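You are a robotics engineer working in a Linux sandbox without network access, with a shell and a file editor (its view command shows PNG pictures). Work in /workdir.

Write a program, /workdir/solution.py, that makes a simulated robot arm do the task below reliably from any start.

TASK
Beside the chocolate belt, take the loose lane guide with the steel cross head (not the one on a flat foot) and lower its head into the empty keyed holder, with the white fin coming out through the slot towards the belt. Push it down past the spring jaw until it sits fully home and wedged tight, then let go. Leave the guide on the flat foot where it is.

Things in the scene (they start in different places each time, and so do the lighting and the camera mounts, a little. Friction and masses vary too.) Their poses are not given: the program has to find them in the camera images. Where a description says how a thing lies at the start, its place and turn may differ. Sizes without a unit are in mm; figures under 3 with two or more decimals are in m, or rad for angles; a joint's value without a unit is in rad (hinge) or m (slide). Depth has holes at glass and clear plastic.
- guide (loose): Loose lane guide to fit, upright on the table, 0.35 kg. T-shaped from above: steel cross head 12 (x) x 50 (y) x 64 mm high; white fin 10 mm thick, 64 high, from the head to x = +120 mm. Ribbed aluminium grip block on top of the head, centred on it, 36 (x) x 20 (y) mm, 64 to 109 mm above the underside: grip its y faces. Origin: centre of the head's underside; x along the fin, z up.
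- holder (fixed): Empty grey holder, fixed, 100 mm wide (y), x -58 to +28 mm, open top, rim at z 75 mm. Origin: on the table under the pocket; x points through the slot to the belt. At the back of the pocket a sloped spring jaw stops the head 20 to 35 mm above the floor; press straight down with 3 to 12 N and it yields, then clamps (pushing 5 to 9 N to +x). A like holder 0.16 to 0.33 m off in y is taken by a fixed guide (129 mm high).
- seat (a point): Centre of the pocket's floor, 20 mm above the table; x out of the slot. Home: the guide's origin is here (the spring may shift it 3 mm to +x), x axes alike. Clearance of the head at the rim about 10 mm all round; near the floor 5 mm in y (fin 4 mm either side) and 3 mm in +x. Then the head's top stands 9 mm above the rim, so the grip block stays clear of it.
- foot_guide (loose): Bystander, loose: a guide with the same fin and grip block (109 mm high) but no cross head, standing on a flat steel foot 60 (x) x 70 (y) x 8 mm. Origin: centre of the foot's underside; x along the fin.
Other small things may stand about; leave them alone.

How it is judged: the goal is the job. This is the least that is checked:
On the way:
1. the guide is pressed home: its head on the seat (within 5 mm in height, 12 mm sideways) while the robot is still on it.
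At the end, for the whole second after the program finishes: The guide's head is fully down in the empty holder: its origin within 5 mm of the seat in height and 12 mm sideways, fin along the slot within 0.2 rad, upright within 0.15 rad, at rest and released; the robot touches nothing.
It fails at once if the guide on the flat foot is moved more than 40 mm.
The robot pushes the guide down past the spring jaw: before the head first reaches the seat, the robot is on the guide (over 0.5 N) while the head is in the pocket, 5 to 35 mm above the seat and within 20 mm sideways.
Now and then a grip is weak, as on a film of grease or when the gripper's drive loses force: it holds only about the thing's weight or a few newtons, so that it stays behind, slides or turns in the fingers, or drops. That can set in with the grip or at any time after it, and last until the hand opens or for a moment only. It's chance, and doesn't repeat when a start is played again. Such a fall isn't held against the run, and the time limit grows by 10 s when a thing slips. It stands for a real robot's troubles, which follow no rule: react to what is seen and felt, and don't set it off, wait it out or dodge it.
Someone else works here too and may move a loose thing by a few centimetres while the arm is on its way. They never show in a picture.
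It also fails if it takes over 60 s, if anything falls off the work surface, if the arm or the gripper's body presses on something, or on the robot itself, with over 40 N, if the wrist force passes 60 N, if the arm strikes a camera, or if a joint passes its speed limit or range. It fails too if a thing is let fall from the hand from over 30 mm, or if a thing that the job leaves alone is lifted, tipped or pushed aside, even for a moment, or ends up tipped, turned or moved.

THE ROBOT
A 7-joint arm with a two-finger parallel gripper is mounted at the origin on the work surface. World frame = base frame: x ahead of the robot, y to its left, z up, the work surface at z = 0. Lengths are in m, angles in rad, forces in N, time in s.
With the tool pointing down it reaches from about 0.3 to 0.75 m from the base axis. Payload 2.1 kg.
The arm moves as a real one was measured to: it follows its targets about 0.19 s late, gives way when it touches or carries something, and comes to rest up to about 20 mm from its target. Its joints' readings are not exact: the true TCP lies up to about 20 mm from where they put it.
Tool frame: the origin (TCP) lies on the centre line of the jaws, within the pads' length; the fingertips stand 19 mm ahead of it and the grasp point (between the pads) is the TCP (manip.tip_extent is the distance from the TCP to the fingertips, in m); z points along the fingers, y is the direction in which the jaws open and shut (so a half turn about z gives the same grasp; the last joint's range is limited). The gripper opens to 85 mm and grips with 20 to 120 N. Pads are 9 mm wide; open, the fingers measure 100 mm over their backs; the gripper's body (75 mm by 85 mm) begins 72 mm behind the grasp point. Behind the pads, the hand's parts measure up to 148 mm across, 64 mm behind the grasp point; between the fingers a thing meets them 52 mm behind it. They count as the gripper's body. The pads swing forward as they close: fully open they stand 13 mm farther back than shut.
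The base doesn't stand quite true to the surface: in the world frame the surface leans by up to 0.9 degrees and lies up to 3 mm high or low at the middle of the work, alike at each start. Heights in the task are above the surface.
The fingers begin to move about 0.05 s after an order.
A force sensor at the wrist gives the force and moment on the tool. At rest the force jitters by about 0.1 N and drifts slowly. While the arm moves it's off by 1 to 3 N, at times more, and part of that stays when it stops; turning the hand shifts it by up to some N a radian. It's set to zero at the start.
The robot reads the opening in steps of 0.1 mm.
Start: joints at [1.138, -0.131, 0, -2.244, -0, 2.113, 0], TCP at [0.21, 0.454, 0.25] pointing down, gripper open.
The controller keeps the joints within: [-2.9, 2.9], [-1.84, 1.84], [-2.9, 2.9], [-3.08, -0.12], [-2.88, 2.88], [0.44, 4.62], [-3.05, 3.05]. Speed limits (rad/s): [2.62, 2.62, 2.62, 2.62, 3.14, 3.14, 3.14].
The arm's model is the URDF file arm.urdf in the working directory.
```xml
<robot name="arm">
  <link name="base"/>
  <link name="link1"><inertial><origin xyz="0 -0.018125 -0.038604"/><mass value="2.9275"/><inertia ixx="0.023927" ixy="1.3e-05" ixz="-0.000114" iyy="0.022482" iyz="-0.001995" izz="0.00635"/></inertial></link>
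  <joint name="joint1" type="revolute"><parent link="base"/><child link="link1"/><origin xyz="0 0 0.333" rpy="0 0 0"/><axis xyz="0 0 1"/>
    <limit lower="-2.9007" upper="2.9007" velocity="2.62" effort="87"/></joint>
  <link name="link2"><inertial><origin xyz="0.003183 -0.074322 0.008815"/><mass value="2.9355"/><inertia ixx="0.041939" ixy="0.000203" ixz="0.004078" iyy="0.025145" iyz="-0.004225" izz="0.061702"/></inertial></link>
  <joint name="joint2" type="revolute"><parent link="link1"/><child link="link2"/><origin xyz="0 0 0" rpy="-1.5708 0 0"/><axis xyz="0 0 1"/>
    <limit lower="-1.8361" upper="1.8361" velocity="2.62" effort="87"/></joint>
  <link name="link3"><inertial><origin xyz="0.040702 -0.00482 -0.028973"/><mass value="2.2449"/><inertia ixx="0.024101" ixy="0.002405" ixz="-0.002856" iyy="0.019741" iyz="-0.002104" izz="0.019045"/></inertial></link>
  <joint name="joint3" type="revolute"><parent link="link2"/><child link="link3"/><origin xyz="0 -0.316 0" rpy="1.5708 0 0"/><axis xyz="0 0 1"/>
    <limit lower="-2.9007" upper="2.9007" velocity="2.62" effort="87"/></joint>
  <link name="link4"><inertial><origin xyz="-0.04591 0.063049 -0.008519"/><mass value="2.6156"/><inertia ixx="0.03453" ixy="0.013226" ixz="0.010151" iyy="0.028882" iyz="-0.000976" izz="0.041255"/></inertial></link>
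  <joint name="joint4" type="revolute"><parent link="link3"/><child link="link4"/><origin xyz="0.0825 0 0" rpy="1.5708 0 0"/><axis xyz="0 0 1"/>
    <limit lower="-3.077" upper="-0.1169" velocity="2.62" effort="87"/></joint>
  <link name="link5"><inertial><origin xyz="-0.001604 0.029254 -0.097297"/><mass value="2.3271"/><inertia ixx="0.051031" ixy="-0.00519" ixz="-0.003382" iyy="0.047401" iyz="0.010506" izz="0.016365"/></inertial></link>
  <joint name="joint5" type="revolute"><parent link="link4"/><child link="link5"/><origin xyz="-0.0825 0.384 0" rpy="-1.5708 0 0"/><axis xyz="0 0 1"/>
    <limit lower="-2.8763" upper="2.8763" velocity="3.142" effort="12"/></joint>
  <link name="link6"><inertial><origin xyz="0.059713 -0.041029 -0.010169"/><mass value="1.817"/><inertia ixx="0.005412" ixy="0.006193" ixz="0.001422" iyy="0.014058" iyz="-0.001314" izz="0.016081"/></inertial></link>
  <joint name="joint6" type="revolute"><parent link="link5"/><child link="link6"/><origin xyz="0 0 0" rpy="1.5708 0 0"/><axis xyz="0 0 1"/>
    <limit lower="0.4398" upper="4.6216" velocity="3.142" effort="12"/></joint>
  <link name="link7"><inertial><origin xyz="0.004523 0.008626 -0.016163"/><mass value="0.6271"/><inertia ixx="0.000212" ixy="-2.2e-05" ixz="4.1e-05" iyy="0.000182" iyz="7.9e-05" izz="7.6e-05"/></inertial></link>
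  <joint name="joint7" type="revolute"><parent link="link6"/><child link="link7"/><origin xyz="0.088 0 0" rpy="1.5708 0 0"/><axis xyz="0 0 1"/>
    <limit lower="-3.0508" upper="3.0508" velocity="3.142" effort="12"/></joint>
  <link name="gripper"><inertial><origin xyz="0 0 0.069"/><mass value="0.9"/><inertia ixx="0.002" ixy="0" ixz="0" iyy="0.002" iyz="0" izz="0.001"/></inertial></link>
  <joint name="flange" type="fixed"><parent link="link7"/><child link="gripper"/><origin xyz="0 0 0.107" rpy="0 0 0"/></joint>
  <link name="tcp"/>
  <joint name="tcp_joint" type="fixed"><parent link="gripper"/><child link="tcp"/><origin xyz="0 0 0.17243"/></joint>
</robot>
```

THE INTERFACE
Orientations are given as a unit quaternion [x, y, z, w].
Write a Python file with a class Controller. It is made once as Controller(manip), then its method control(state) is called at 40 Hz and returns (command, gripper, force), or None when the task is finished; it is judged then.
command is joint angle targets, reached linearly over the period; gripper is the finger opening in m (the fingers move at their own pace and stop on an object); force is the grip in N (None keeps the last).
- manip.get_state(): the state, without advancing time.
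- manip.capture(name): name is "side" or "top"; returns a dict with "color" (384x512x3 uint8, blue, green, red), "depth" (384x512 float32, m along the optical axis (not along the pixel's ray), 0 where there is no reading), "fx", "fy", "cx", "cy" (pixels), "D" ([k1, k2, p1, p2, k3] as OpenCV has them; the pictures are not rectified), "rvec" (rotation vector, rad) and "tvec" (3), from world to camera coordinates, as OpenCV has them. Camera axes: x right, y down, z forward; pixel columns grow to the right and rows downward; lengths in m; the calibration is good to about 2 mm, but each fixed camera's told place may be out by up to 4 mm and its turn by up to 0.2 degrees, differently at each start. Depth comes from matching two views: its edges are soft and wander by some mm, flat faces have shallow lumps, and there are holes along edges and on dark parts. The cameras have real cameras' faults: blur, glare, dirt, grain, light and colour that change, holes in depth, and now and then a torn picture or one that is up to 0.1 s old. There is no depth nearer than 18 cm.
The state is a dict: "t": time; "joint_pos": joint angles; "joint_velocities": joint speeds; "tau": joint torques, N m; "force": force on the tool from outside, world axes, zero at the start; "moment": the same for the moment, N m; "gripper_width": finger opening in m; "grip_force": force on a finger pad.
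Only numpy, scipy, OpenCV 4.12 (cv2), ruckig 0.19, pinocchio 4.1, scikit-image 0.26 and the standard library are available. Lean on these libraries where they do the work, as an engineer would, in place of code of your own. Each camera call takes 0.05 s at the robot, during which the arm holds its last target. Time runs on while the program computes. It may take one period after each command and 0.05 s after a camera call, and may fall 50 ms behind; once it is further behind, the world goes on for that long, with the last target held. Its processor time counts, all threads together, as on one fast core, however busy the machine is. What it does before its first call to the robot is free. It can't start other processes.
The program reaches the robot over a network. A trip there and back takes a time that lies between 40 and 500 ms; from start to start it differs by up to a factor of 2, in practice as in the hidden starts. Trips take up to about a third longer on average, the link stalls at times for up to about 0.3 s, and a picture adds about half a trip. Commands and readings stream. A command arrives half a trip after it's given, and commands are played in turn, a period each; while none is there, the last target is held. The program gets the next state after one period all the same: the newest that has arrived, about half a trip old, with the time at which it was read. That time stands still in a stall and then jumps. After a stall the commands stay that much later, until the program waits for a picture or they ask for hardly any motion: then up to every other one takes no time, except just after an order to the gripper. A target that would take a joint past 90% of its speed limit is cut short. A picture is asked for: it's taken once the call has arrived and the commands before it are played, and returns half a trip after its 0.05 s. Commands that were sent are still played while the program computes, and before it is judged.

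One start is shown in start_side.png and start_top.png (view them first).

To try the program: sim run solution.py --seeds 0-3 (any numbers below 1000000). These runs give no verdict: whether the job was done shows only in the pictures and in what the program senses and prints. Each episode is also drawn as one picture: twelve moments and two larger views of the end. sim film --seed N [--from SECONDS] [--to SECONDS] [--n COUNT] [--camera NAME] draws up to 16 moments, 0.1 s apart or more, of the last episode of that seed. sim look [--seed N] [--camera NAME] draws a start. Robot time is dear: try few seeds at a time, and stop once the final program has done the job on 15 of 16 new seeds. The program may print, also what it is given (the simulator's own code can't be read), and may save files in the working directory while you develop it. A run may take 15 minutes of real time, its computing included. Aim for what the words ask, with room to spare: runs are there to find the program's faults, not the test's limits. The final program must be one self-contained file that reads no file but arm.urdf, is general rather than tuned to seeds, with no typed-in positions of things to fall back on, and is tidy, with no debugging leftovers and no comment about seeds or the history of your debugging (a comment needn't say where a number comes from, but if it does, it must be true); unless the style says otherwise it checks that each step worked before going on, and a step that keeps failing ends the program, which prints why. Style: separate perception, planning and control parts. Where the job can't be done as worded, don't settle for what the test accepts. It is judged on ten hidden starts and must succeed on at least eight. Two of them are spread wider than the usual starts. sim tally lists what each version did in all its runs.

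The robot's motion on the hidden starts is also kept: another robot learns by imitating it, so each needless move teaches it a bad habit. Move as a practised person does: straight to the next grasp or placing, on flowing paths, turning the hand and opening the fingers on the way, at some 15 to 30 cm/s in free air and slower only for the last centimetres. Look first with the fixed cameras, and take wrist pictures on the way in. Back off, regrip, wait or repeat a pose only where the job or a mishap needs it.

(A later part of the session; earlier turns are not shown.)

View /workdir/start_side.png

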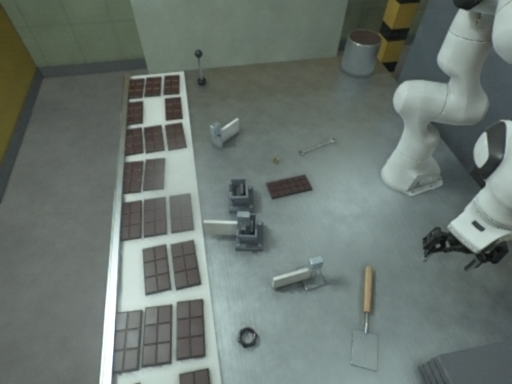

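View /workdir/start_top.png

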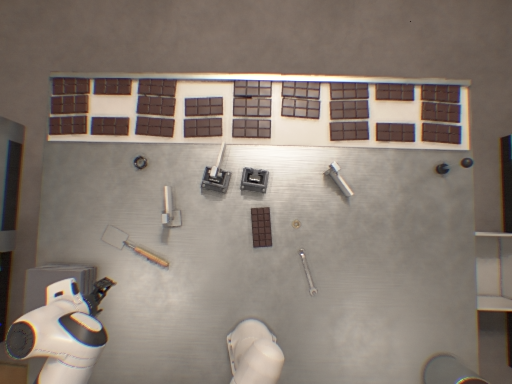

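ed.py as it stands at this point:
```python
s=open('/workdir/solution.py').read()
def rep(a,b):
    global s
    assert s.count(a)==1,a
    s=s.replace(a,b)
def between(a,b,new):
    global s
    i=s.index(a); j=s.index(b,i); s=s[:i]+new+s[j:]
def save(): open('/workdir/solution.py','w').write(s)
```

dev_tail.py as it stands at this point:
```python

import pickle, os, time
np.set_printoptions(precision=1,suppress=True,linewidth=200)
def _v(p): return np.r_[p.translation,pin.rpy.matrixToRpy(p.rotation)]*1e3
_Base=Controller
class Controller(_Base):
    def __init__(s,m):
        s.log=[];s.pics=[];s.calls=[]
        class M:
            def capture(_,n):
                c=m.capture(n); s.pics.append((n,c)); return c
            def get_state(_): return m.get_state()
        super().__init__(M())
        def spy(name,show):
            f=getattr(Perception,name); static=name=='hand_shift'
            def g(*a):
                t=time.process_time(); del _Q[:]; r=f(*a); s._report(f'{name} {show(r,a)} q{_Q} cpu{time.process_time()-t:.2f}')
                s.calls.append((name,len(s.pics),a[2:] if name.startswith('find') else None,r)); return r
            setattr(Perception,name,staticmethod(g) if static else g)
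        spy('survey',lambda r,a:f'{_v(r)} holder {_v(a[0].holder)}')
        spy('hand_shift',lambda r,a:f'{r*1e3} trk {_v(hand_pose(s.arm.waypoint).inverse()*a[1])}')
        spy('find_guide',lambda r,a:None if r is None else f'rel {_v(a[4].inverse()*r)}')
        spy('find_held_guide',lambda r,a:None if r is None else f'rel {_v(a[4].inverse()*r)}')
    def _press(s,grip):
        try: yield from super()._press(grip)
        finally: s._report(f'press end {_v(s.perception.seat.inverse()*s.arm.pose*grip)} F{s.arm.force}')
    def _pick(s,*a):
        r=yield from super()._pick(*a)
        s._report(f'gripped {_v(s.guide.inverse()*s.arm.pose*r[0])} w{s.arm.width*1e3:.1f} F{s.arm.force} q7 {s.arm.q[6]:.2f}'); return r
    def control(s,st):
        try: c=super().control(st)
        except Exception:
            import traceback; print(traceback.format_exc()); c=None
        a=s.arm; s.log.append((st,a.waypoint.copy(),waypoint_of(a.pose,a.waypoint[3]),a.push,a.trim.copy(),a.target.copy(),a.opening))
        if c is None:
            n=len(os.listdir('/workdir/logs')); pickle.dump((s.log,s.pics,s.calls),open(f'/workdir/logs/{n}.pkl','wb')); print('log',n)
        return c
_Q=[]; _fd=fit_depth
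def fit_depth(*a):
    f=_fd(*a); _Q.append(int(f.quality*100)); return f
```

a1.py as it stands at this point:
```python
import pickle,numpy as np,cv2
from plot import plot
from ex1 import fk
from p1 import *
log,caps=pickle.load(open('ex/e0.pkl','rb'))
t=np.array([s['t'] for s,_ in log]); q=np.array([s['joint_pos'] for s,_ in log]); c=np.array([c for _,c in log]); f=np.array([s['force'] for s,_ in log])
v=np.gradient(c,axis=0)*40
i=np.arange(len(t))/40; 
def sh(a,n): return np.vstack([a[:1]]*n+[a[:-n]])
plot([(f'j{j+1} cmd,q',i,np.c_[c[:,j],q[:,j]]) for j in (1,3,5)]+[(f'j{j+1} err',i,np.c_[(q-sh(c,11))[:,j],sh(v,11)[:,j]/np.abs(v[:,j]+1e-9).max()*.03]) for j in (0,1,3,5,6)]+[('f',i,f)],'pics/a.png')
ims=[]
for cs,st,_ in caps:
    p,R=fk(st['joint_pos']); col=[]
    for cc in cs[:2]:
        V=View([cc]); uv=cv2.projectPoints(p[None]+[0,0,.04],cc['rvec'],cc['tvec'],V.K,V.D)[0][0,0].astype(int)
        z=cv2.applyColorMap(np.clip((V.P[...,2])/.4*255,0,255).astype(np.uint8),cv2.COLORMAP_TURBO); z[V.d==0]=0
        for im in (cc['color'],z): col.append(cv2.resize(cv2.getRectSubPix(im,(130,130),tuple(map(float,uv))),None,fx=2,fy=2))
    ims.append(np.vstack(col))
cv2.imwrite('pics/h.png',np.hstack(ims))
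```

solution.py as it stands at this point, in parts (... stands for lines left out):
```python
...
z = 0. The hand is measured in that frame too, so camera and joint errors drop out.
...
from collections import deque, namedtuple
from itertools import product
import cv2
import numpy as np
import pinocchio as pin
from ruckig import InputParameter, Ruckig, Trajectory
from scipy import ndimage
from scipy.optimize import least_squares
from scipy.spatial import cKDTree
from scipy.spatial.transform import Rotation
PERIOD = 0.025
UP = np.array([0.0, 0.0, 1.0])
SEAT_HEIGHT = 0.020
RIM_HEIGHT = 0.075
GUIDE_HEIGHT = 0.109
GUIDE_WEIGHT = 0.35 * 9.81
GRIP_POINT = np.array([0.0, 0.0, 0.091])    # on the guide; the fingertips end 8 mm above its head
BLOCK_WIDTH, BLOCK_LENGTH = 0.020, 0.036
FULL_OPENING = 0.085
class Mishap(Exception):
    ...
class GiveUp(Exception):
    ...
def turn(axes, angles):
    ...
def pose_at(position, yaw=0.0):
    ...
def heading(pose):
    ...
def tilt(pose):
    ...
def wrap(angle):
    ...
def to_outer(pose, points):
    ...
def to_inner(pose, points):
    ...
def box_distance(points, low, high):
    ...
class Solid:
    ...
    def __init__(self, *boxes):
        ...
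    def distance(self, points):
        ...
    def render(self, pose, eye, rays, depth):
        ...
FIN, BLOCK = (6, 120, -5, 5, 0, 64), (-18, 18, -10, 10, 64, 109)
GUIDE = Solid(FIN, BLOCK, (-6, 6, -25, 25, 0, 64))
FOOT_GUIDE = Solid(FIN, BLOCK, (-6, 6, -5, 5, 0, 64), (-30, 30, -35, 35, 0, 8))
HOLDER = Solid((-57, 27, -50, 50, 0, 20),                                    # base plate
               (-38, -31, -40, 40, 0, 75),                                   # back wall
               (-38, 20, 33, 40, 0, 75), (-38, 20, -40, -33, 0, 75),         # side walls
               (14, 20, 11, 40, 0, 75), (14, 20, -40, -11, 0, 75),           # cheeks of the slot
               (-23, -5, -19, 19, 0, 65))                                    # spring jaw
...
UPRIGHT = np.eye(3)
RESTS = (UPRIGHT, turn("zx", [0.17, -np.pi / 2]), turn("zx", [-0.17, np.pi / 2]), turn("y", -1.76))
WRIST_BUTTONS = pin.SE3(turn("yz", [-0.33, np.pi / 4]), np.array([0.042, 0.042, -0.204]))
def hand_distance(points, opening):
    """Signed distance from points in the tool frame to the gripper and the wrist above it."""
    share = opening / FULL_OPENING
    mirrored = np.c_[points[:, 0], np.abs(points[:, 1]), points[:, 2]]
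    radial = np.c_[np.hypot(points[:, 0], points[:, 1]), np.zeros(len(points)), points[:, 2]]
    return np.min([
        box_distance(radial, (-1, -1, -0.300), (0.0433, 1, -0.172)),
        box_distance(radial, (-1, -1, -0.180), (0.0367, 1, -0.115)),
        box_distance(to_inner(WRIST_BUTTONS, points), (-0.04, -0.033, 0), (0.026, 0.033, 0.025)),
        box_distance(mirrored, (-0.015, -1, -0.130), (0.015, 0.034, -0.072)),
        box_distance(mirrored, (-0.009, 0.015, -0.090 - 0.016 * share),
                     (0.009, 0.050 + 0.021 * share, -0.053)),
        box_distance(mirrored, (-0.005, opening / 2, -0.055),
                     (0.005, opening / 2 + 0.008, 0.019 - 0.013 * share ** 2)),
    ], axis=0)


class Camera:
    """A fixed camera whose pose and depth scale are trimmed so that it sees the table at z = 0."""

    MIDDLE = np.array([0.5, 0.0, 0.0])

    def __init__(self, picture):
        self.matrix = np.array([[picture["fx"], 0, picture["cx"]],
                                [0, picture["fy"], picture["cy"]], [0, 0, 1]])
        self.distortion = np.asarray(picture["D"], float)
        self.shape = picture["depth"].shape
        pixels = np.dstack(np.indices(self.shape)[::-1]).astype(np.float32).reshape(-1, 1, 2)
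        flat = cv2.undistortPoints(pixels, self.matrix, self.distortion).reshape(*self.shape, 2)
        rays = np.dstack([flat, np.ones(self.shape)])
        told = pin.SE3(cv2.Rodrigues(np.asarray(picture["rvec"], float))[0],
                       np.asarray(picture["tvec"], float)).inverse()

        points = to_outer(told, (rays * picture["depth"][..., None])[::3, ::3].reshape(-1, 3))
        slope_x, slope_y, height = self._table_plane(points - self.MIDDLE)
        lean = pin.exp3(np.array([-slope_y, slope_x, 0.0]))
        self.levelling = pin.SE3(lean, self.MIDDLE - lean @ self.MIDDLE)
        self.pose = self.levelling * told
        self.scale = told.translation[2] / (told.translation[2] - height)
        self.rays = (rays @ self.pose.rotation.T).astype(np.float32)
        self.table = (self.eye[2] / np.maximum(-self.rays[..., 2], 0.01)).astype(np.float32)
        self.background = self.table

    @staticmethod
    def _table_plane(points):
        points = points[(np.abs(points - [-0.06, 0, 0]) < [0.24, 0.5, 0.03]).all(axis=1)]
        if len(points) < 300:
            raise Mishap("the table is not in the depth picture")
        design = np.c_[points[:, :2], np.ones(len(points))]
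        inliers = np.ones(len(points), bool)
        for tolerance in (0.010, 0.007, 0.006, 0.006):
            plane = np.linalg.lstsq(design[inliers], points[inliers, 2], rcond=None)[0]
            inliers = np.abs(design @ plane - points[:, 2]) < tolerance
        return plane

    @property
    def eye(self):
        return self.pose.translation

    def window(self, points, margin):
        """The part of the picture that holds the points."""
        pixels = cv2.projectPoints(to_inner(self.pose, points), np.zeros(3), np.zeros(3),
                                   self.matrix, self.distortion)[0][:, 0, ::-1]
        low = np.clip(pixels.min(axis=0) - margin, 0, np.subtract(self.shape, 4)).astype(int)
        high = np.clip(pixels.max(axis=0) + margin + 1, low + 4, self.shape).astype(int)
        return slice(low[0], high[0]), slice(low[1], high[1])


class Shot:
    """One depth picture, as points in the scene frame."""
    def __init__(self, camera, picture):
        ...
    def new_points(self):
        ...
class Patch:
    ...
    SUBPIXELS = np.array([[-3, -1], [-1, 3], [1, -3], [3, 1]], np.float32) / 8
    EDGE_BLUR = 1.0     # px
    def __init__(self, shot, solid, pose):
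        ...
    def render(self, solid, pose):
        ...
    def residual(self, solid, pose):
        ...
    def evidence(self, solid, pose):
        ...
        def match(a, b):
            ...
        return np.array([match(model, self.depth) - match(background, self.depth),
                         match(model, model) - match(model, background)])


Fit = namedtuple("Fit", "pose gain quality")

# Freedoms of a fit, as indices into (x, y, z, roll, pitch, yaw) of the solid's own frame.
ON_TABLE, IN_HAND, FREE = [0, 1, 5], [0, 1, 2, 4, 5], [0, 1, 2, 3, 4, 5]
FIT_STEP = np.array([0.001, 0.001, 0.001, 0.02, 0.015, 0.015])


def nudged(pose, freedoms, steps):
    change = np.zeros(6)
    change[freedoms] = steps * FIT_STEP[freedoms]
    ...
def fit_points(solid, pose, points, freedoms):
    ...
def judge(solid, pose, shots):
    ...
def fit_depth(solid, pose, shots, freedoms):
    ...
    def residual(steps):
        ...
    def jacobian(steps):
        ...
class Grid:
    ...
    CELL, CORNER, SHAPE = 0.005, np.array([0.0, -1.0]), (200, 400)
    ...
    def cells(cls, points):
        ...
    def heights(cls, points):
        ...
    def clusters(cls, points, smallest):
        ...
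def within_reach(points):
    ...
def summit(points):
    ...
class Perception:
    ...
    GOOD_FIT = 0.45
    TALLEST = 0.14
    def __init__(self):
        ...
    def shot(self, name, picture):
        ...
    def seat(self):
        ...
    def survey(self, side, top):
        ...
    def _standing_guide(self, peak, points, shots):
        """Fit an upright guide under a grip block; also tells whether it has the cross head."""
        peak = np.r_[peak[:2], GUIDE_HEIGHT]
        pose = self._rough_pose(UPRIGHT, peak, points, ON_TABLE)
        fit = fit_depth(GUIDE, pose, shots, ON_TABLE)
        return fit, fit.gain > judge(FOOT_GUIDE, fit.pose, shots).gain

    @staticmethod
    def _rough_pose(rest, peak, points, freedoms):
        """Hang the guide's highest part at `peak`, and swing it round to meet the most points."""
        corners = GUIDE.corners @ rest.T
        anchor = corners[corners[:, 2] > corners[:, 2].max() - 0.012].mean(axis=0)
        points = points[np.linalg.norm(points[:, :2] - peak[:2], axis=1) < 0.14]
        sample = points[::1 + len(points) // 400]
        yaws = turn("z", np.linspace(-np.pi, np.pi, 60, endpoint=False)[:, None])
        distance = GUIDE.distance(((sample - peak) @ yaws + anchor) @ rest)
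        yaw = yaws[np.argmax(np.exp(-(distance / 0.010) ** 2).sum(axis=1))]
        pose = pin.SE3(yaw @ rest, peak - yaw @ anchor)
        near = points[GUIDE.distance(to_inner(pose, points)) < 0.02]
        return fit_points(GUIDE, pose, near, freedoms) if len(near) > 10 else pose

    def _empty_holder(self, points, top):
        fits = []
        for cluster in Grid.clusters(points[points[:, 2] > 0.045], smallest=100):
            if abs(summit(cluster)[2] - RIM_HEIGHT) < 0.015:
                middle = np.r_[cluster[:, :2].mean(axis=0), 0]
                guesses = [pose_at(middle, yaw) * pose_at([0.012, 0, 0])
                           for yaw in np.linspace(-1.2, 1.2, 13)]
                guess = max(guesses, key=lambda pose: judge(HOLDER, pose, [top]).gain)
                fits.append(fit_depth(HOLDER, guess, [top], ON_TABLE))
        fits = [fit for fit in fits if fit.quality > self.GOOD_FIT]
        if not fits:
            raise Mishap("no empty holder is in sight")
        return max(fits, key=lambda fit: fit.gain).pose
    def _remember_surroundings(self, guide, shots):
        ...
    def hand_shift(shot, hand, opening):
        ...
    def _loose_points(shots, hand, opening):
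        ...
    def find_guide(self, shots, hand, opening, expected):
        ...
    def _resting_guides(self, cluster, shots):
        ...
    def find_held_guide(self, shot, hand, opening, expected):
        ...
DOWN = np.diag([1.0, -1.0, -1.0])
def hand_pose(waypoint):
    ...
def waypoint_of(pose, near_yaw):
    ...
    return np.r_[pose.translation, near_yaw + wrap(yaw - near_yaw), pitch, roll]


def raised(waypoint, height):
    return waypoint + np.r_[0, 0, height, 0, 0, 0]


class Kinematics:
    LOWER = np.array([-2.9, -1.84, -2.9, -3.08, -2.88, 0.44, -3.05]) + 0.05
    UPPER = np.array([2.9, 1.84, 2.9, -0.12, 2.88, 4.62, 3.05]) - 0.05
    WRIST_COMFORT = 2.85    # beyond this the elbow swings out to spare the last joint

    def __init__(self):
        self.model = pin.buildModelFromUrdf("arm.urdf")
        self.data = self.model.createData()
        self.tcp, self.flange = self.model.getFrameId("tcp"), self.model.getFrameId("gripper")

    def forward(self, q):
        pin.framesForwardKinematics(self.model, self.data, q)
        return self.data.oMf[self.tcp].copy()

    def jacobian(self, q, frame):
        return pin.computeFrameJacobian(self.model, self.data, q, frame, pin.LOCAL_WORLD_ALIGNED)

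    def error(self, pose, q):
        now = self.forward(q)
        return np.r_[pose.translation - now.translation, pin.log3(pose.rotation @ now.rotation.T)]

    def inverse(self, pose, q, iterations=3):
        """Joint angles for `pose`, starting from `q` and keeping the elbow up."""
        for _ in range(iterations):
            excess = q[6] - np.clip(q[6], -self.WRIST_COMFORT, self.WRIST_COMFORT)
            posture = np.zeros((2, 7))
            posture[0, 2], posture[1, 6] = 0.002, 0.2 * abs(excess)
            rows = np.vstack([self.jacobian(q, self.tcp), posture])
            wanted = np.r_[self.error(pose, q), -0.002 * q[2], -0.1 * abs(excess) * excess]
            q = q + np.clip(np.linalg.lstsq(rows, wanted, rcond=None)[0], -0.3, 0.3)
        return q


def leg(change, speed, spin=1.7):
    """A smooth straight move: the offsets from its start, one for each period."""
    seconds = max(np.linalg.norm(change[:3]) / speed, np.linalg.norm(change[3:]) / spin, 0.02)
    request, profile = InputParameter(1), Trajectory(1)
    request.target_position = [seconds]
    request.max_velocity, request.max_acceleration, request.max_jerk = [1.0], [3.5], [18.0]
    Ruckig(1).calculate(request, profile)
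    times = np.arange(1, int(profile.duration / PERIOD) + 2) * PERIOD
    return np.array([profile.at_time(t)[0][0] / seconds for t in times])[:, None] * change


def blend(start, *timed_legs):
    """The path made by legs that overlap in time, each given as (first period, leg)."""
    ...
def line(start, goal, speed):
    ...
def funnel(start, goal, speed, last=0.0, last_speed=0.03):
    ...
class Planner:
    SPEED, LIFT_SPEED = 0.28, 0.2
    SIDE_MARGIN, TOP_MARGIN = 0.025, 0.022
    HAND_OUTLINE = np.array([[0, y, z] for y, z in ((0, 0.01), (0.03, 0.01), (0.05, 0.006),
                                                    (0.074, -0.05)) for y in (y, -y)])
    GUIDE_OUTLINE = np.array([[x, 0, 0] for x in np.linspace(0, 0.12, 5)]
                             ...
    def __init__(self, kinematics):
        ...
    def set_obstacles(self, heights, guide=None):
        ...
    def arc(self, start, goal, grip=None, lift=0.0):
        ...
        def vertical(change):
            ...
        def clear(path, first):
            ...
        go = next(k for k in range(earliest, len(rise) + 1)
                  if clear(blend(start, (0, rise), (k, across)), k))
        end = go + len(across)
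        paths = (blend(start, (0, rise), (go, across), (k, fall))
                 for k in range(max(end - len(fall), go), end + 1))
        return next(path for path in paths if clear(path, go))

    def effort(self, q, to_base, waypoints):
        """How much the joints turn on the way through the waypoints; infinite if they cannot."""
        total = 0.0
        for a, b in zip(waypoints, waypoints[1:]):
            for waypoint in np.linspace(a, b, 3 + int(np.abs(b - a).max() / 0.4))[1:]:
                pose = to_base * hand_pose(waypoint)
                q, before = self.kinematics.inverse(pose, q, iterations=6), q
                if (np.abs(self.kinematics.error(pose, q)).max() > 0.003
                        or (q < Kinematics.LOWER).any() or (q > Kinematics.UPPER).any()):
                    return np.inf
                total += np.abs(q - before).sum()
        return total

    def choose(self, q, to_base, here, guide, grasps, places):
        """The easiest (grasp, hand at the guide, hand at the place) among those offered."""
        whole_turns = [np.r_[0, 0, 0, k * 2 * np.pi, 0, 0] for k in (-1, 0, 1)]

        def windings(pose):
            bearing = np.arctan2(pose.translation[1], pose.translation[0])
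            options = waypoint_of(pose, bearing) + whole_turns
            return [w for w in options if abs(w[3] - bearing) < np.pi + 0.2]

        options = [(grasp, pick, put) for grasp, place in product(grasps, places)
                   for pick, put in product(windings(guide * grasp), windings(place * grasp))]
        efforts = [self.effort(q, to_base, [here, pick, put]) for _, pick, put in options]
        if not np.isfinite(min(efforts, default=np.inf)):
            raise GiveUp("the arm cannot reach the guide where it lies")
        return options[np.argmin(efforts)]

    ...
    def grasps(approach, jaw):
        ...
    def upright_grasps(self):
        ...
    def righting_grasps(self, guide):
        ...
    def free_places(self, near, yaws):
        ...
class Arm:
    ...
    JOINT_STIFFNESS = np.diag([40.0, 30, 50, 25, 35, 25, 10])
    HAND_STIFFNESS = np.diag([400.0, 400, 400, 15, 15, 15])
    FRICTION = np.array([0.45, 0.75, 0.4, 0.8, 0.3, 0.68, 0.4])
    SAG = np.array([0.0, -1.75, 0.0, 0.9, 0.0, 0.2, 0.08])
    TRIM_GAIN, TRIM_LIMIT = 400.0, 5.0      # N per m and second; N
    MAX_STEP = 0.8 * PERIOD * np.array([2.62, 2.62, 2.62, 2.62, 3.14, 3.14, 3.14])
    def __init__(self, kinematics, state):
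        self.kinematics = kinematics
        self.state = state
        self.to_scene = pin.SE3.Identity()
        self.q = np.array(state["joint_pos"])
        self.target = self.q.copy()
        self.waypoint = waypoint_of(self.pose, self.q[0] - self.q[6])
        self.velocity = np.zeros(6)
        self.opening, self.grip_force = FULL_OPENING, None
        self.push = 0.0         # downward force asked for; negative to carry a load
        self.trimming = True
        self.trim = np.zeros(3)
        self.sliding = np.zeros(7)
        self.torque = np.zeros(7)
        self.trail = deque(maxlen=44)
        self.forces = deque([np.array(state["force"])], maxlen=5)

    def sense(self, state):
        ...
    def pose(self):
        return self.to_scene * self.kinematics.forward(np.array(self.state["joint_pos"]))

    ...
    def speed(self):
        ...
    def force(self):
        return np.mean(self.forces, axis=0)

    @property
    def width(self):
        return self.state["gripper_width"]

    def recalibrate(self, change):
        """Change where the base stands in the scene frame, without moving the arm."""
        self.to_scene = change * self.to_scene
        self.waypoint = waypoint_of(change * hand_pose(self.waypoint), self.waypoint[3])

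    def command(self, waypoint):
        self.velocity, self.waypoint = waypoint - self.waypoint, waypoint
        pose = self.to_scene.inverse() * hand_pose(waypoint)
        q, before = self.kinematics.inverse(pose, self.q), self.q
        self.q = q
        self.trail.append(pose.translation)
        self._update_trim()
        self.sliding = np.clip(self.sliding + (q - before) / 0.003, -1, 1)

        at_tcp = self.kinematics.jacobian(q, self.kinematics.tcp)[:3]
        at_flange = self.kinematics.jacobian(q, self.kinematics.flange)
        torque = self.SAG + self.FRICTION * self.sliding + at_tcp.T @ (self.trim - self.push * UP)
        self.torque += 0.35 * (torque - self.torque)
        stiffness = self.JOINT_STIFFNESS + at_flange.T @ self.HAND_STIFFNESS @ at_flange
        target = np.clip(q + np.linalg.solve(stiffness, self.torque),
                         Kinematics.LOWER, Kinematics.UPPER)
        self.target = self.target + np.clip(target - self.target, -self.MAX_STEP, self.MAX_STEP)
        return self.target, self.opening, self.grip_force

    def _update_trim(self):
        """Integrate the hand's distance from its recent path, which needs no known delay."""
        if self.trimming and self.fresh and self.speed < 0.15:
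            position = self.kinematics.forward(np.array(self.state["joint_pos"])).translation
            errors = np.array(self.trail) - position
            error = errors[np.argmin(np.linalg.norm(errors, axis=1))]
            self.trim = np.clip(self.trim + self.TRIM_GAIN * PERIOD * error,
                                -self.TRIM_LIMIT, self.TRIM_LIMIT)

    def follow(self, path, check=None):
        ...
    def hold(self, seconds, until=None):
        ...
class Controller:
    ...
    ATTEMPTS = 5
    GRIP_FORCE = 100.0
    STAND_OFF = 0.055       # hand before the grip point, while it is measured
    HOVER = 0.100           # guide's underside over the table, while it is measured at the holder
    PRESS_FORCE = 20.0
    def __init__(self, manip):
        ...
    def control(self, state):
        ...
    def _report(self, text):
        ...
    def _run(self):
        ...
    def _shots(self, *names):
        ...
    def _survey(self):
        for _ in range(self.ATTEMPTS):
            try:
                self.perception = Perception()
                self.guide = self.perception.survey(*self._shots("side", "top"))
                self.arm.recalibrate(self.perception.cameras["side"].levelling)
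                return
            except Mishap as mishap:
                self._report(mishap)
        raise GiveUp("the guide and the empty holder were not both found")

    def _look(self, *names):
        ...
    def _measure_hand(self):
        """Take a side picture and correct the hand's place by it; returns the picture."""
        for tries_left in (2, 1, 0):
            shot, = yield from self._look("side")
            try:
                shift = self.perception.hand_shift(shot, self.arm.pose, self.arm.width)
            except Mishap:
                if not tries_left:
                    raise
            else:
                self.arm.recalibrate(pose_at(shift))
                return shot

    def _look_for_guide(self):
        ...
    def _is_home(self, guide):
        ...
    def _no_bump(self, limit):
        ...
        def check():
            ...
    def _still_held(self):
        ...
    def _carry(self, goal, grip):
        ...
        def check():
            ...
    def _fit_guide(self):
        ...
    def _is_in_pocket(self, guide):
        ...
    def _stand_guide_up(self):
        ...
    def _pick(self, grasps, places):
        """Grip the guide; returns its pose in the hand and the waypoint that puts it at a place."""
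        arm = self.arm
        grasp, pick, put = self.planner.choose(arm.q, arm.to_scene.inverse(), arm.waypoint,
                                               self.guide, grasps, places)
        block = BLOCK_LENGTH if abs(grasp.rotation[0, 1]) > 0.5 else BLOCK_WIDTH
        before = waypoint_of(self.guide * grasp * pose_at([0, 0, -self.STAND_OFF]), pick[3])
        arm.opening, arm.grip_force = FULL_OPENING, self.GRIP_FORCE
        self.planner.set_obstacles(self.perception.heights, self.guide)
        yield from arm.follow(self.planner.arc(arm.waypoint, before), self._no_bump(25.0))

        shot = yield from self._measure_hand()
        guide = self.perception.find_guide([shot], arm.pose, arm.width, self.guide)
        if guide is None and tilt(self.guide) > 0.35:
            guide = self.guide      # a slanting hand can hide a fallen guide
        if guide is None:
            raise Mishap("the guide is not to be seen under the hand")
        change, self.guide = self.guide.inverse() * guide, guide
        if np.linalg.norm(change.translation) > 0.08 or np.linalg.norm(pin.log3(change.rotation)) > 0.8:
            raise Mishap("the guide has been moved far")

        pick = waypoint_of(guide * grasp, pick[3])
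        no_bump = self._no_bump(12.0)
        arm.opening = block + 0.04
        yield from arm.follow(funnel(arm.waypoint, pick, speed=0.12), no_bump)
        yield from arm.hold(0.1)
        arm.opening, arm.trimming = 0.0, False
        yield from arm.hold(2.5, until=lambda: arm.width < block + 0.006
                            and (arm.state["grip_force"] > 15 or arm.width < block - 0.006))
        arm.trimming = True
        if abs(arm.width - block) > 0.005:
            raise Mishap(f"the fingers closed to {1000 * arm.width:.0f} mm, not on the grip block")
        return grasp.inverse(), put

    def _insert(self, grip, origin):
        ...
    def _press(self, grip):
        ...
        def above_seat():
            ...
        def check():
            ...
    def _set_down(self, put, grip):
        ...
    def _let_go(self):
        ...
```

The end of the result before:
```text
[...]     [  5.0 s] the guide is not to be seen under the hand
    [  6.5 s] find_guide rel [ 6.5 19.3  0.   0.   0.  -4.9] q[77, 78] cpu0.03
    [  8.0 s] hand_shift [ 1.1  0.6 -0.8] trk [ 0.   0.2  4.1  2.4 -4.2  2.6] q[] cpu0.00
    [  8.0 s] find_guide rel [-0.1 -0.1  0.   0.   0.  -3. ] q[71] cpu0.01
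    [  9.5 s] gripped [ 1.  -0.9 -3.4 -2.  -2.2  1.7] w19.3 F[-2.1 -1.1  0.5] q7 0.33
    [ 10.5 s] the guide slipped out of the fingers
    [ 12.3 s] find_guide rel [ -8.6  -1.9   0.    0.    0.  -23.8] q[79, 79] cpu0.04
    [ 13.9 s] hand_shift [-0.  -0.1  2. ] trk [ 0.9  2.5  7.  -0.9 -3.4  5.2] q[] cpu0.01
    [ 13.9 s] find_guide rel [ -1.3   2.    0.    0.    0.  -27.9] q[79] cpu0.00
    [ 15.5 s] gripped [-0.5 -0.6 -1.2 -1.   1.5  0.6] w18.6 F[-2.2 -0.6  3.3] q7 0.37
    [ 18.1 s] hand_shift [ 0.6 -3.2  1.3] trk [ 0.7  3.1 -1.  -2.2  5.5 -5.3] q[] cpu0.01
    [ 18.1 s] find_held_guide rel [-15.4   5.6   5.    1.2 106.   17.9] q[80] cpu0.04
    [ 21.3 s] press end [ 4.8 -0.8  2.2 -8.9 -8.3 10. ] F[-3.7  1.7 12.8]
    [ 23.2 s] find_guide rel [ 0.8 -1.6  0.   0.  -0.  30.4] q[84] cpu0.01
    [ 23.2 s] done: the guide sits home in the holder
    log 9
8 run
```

```bash
cd /workdir; export OMP_NUM_THREADS=1 OPENBLAS_NUM_THREADS=1; cat > t2.py <<'E'
import pickle,numpy as np,solution as S,pinocchio as pin
from solution import *
np.set_printoptions(precision=1,suppress=True,linewidth=200)
K=Kinematics()
def fit(shot,hand,w,top):
    P=shot.points[shot.valid]; P=to_inner(hand,P)
    P=P[(abs(P[:,:2])<.11).all(1)&(P[:,2]>top)&(P[:,2]<-.035)]; P=P[hand_distance(P,w)<.03]
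    def T(x): return pin.SE3(pin.exp3(np.r_[x[3:],0]),x[:3])
    r=least_squares(lambda x:hand_distance(to_inner(T(x),P),w),np.zeros(5),loss='cauchy',f_scale=.003,x_scale=[.01]*3+[.05]*2)
    b=turn('z',-np.arctan2(hand.translation[1],hand.translation[0]))@hand.rotation
    return np.r_[b@r.x[:3],(b@np.r_[r.x[3:],0])[:2]]*1e3
for e in range(3):
    log,caps=pickle.load(open(f'ex/e{e}.pkl','rb'))
    cam=Camera(caps[0][0][1])
    for cs,st,_ in caps:
        h=cam.levelling*K.forward(st['joint_pos'])
        print(e,*[fit(Shot(cam,c),h,st['gripper_width'],top) for top in (-.235,-.275) for c in cs[1:]])
E
python3 t2.py
```

```text
0 [-9.8  7.3 -0.9 24.1 34.8] [-9.8  6.5 -1.8 21.4 33.2] [-8.3  6.8 -1.5 20.7 24.7] [-9.6  5.8 -2.  17.3 31.4]
0 [-6.9  4.8 -1.2 11.6 21.8] [-7.7  5.6 -0.8 18.2 24.9] [-7.1  4.7 -1.2 12.  21.3] [-7.6  5.7 -0.9 19.8 22.7]
0 [-8.2  6.9 -1.6 22.1 29.1] [-7.7  7.5 -2.2 25.5 25.6] [-7.5  7.5 -1.7 25.8 22.8] [-7.4  8.1 -2.2 29.4 22.1]
0 [-6.9  8.4 -0.9 21.2 17.7] [-6.5  8.4 -0.1 19.2 17.5] [-7.2  8.9 -0.9 25.4 19.7] [-7.6  9.9 -0.1 30.2 23.5]
0 [-8.7  6.8 -0.4 11.4 25.4] [-8.1  8.7 -1.4 21.1 23.6] [-9.3  6.5 -0.3  8.9 31.1] [-8.   7.7 -1.5 14.9 23.8]
0 [-8.5 11.2 -2.5 30.  26.4] [-7.1 12.2 -2.1 34.9 18.3] [-10.1  11.6  -2.   32.9  36.8] [-8.1 13.3 -2.1 41.6 25.9]
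0 [-8.3  9.8 -1.9 21.4 17.4] [-13.6  10.4  -4.2  25.3  46.7] [-7.6  9.1 -1.8 16.6 12.3] [-12.6   8.8  -4.4  13.6  39.1]
0 [-11.    9.1  -2.1  15.4  28.6] [-11.8  11.3  -3.8  27.4  42.7] [-10.9   8.3  -2.2  10.5  27.4] [-10.6  12.1  -4.   32.8  32.7]
1 [-3.7  7.1 -0.7 17.1 23.4] [-3.4  7.6 -0.6 19.1 20.7] [-3.3  6.7 -0.9 14.7 20.2] [-3.4  7.2 -0.7 16.9 19.6]
1 [-1.9  7.2 -1.4 18.3 12.1] [-2.2  7.8 -1.5 22.8 15.4] [-1.5  6.5 -1.4 13.7  8.3] [-1.6  7.  -1.5 17.5  9.8]
1 [-3.2  5.5 -0.9  0.7 14.6] [-3.6  5.6 -1.   4.1 17.3] [-2.6  6.7 -0.9  8.9  9.6] [-3.   6.7 -1.  11.2 11.7]
1 [-5.7  9.   0.7 15.9 26.8] [-5.7  8.5  0.2 12.9 25.1] [-4.4  9.2  1.  18.6 17.1] [-5.2  9.1  0.2 17.6 21.1]
1 [-6.4  8.5 -0.4  8.2 22.5] [-5.5  7.8 -0.4  4.  21.8] [-7.5 10.2 -0.2 20.2 29.3] [-5.6 10.9 -0.4 25.6 20.7]
1 [-7.3 10.6  0.2 17.7 13.5] [-7.4 12.7  0.3 31.9 20.9] [-7.6 11.8 -0.1 26.5 15.7] [-6.7 11.4  0.4 24.6 15.6]
1 [-11.7  11.7  -4.4  26.   37.5] [-14.1  15.8  -4.1  53.1  56. ] [-12.2  12.2  -4.5  30.1  40.4] [-11.8  14.4  -3.9  44.2  39.6]
1 [-6.9 10.5 -1.1 19.6 -5.9] [-8.9 10.8 -1.  23.5 25.3] [-7.2 10.3 -1.1 18.5 -3.6] [-7.4  9.6 -1.7 16.9 13.8]
2 [-7.5  5.  -1.9 16.4 18.1] [-7.1  5.3 -1.6 13.7 14.2] [-7.2  4.4 -2.1 12.1 15.8] [-6.9  5.1 -1.7 12.3 12.1]
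2 [-8.   5.1 -0.6 15.4 20.2] [-7.6  6.8 -1.6 24.8 17.6] [-8.   4.8 -0.5 13.8 19. ] [-7.6  6.2 -1.5 21.4 16.5]
2 [-8.1  4.9 -1.1 18.  23.2] [-8.9  5.3 -1.1 19.1 27. ] [-7.9  4.5 -1.2 16.1 20.7] [-8.6  4.9 -1.2 16.2 23.3]
2 [-8.6  5.9  0.5 17.6 25.1] [-8.4  5.4  0.4 15.3 22.1] [-8.8  5.8  0.5 17.8 26.1] [-9.8  5.8  0.4 18.2 30.7]
2 [-8.5  4.  -1.7  5.3 27.6] [-8.2  5.  -1.8 13.3 28.2] [-9.   6.1 -1.5 19.4 28.8] [-7.9  5.8 -1.8 19.6 24.2]
2 [-8.8  9.4 -0.6 34.  37.2] [-11.1   9.4   0.1  36.3  47.3] [-9.5 10.9 -0.4 43.5 43. ] [-11.7   8.3   0.3  30.5  51.6]
2 [-8.7  7.1 -2.2 18.8 35.7] [-8.2  2.7 -6.1 -3.7 26.5] [-6.4  6.4 -2.1 14.1 17.8] [-7.   2.8 -6.2 -2.3 18. ]
2 [-10.4   5.8   0.4   6.   54.7] [-10.2   4.   -0.5  -4.6  48.3] [-7.5  8.5 -0.2 24.5 28. ] [-8.   7.4 -0.9 18.  30.7]
```

```bash
cd /workdir; export OMP_NUM_THREADS=1 OPENBLAS_NUM_THREADS=1; python3 - <<'E'
from ed import *
between("    @staticmethod\n    def hand_shift","    @staticmethod\n    def _loose_points",'''    @staticmethod
    def find_hand(shot, hand, opening):
        """The hand's pose in the picture, starting from `hand`, its pose by the joint readings."""
        points = shot.points[shot.valid & (shot.points[..., 2] > hand.translation[2])]
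        points = to_inner(hand, points)
        points = points[(np.abs(points - [0, 0, -0.145]) < 0.11).all(axis=1)]
        points = points[hand_distance(points, opening) < 0.03]
        if len(points) < 150:
            raise Mishap("the hand is not in sight")
        points = points[::1 + len(points) // 1200]

        def moved(steps):
            return nudged(pin.SE3.Identity(), ALL_BUT_YAW, steps)

        result = least_squares(lambda steps: hand_distance(to_inner(moved(steps), points), opening),
                               np.zeros(5), loss="cauchy", f_scale=0.004, x_scale=10, max_nfev=20,
                               xtol=1e-3)
        if np.mean(np.abs(result.fun) < 0.005) < 0.6:
            raise Mishap("the hand does not look as it should")
        return hand * moved(result.x)

''')
rep("ON_TABLE, IN_HAND, FREE = [0, 1, 5], [0, 1, 2, 4, 5], [0, 1, 2, 3, 4, 5]",
"ON_TABLE, IN_HAND = [0, 1, 5], [0, 1, 2, 4, 5]\nALL_BUT_YAW, FREE = [0, 1, 2, 3, 4], [0, 1, 2, 3, 4, 5]")
between("class Kinematics:","    def error(self",'''class Kinematics:
    """The arm's geometry in the scene frame, corrected by sightings of the hand."""

    LOWER = np.array([-2.9, -1.84, -2.9, -3.08, -2.88, 0.44, -3.05]) + 0.05
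    UPPER = np.array([2.9, 1.84, 2.9, -0.12, 2.88, 4.62, 3.05]) - 0.05
    WRIST_COMFORT = 2.85    # beyond this the elbow swings out to spare the last joint
    SIGHTING_NOISE = np.array([0.001, 0.001, 0.0015, 0.009, 0.009])

    def __init__(self):
        self.model = pin.buildModelFromUrdf("arm.urdf")
        self.data = self.model.createData()
        self.tcp, self.flange = self.model.getFrameId("tcp"), self.model.getFrameId("gripper")
        self.base = pin.SE3.Identity()
        self.offsets = np.zeros(7)
        self.covariance = np.diag([0.015] * 7 + [0.004] * 3) ** 2

    def forward(self, q):
        pin.framesForwardKinematics(self.model, self.data, q + self.offsets)
        return self.base * self.data.oMf[self.tcp]

    def jacobian(self, q, frame):
        in_base = pin.computeFrameJacobian(self.model, self.data, q + self.offsets, frame,
                                           pin.LOCAL_WORLD_ALIGNED)
        return np.vstack([self.base.rotation @ in_base[:3], self.base.rotation @ in_base[3:]])

    def calibrate(self, q, seen):
        """Kalman update of the joints' offsets and the base's place from one seen hand pose."""
        told = self.forward(q)
        flange = self.data.oMf[self.tcp].actInv(self.data.oMf[self.flange]).translation
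        error = np.r_[seen.act(flange) - told.act(flange), self.error(seen, q)[3:5]]
        effect = np.c_[self.jacobian(q, self.flange)[:5], np.eye(5, 3)]
        self.covariance[7:, 7:] += np.eye(3) * 0.002 ** 2     # the camera's error varies by place
        spread = effect @ self.covariance @ effect.T + np.diag(self.SIGHTING_NOISE ** 2)
        gain = self.covariance @ effect.T @ np.linalg.inv(spread)
        self.covariance -= gain @ effect @ self.covariance
        change = gain @ error
        self.offsets = self.offsets + change[:7]
        self.base = pose_at(change[7:]) * self.base

''')
rep("def effort(self, q, to_base, waypoints)","def effort(self, q, waypoints)")
rep("pose = to_base * hand_pose(waypoint)","pose = hand_pose(waypoint)")
rep("def choose(self, q, to_base, here,","def choose(self, q, here,")
rep("self.effort(q, to_base, [","self.effort(q, [")
rep("        self.to_scene = pin.SE3.Identity()\n","")
rep("return self.to_scene * self.kinematics.forward(","return self.kinematics.forward(")
between("    def recalibrate","        self._update_trim()",'''    def rebase(self):
        """Take up a change of the kinematics without moving the arm."""
        self.waypoint = waypoint_of(self.kinematics.forward(self.q), self.waypoint[3])
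        self.trail.clear()

    def command(self, waypoint):
        self.velocity, self.waypoint = waypoint - self.waypoint, waypoint
        q, before = self.kinematics.inverse(hand_pose(waypoint), self.q), self.q
        self.q = q
        self.trail.append(waypoint[:3])
''')
rep('''            position = self.kinematics.forward(np.array(self.state["joint_pos"])).translation
            errors = np.array(self.trail) - position
''','''            errors = np.array(self.trail) - self.pose.translation
''')
rep('''                self.arm.recalibrate(self.perception.cameras["side"].levelling)
''','''                self.kinematics.base = self.perception.cameras["side"].levelling
                self.arm.rebase()
''')
rep("shift = self.perception.hand_shift(","seen = self.perception.find_hand(")
rep("                self.arm.recalibrate(pose_at(shift))\n",'''                self.kinematics.calibrate(np.array(self.arm.state["joint_pos"]), seen)
                self.arm.rebase()
''')
rep('''self.planner.choose(arm.q, arm.to_scene.inverse(), arm.waypoint,
                                               self.guide, grasps, places)''','''self.planner.choose(arm.q, arm.waypoint, self.guide, grasps, places)''')
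save()
E
sed -i "s/name=='hand_shift'/name=='find_hand'/; s/spy('hand_shift',lambda r,a:f'{r\*1e3} trk/spy('find_hand',lambda r,a:f'{_v(a[1].inverse()*r)} trk/; s/a\[2:\] if name.startswith('find') else None/a[2:] if name.endswith('guide') else None/" dev_tail.py
cat > t3.py <<'E'
import pickle,sys,numpy as np,solution as S,cv2
from solution import *
np.set_printoptions(precision=1,suppress=True,linewidth=200)
def v(p): return np.r_[p.translation,pin.rpy.matrixToRpy(p.rotation)]*1e3
j=S.fit_depth
def fd(*a):
    f=j(*a); print('     fit',len(a[3]),v(f.pose),round(f.gain),round(f.quality,2)); return f
ims=[]
for n in sys.argv[1:]:
    log,pics,calls=pickle.load(open(f'logs/{n}.pkl','rb'))
    S.fit_depth=j; P=Perception(); P.survey(*[P.shot(*p) for p in pics[:2]]); S.fit_depth=fd
    for name,k,a,r in calls:
        if name!='find_guide' or r is not None: continue
        sh=[P.shot(*p) for p in pics[k-1-(pics[k-1][0]=='top'):k]]
        print(n,k,v(a[2])); g=P.find_guide(sh,*a); print('  ->',g and v(g))
        pts=P._loose_points(sh,a[0],a[1])
        for c in Grid.clusters(pts[pts[:,2]<.19],40): print('  cl',len(c),summit(c)*1e3,np.ptp(c,axis=0)*1e3)
        s=sh[0]; uv=s.camera.window(a[2].translation[None]*[1,1,0]+[0,0,.08],50)
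        z=cv2.applyColorMap(np.clip(s.points[...,2]/.25*255,0,255).astype(np.uint8),cv2.COLORMAP_TURBO); z[s.depth==0]=0
        ims.append(np.vstack([cv2.resize(i[uv],(400,400),interpolation=0) for i in (z,pics[k-len(sh)][1]['color'])]))
cv2.imwrite('pics/h.png',np.hstack(ims))
E
python3 t3.py 5 9
```

View /workdir/pics/h.png

```text
5 3 [  578.6  -242.3     0.      0.      0.  -2456.7]
     fit 3 [  594.9  -249.1     0.      0.      0.  -2453.5] 289 0.81
     fit 6 [ 588.5 -274.3    6.2   65.9  309.3 1687.1] 112 0.44
  -> None
  cl 348 [ 604.8 -290.5  133.3] [116.4  99.5 161.9]
9 4 [ 642.6 -298.8    0.     0.    -0.  2361.7]
     fit 3 [ 624.6 -307.3    0.     0.    -0.  2343. ] 381 0.79
     fit 6 [  607.9  -361.8    53.7  2690.6 -1272.2  1710.1] 45 0.14
  -> None
  cl 464 [ 584.3 -355.6  171.9] [137.  160.9 177. ]
```

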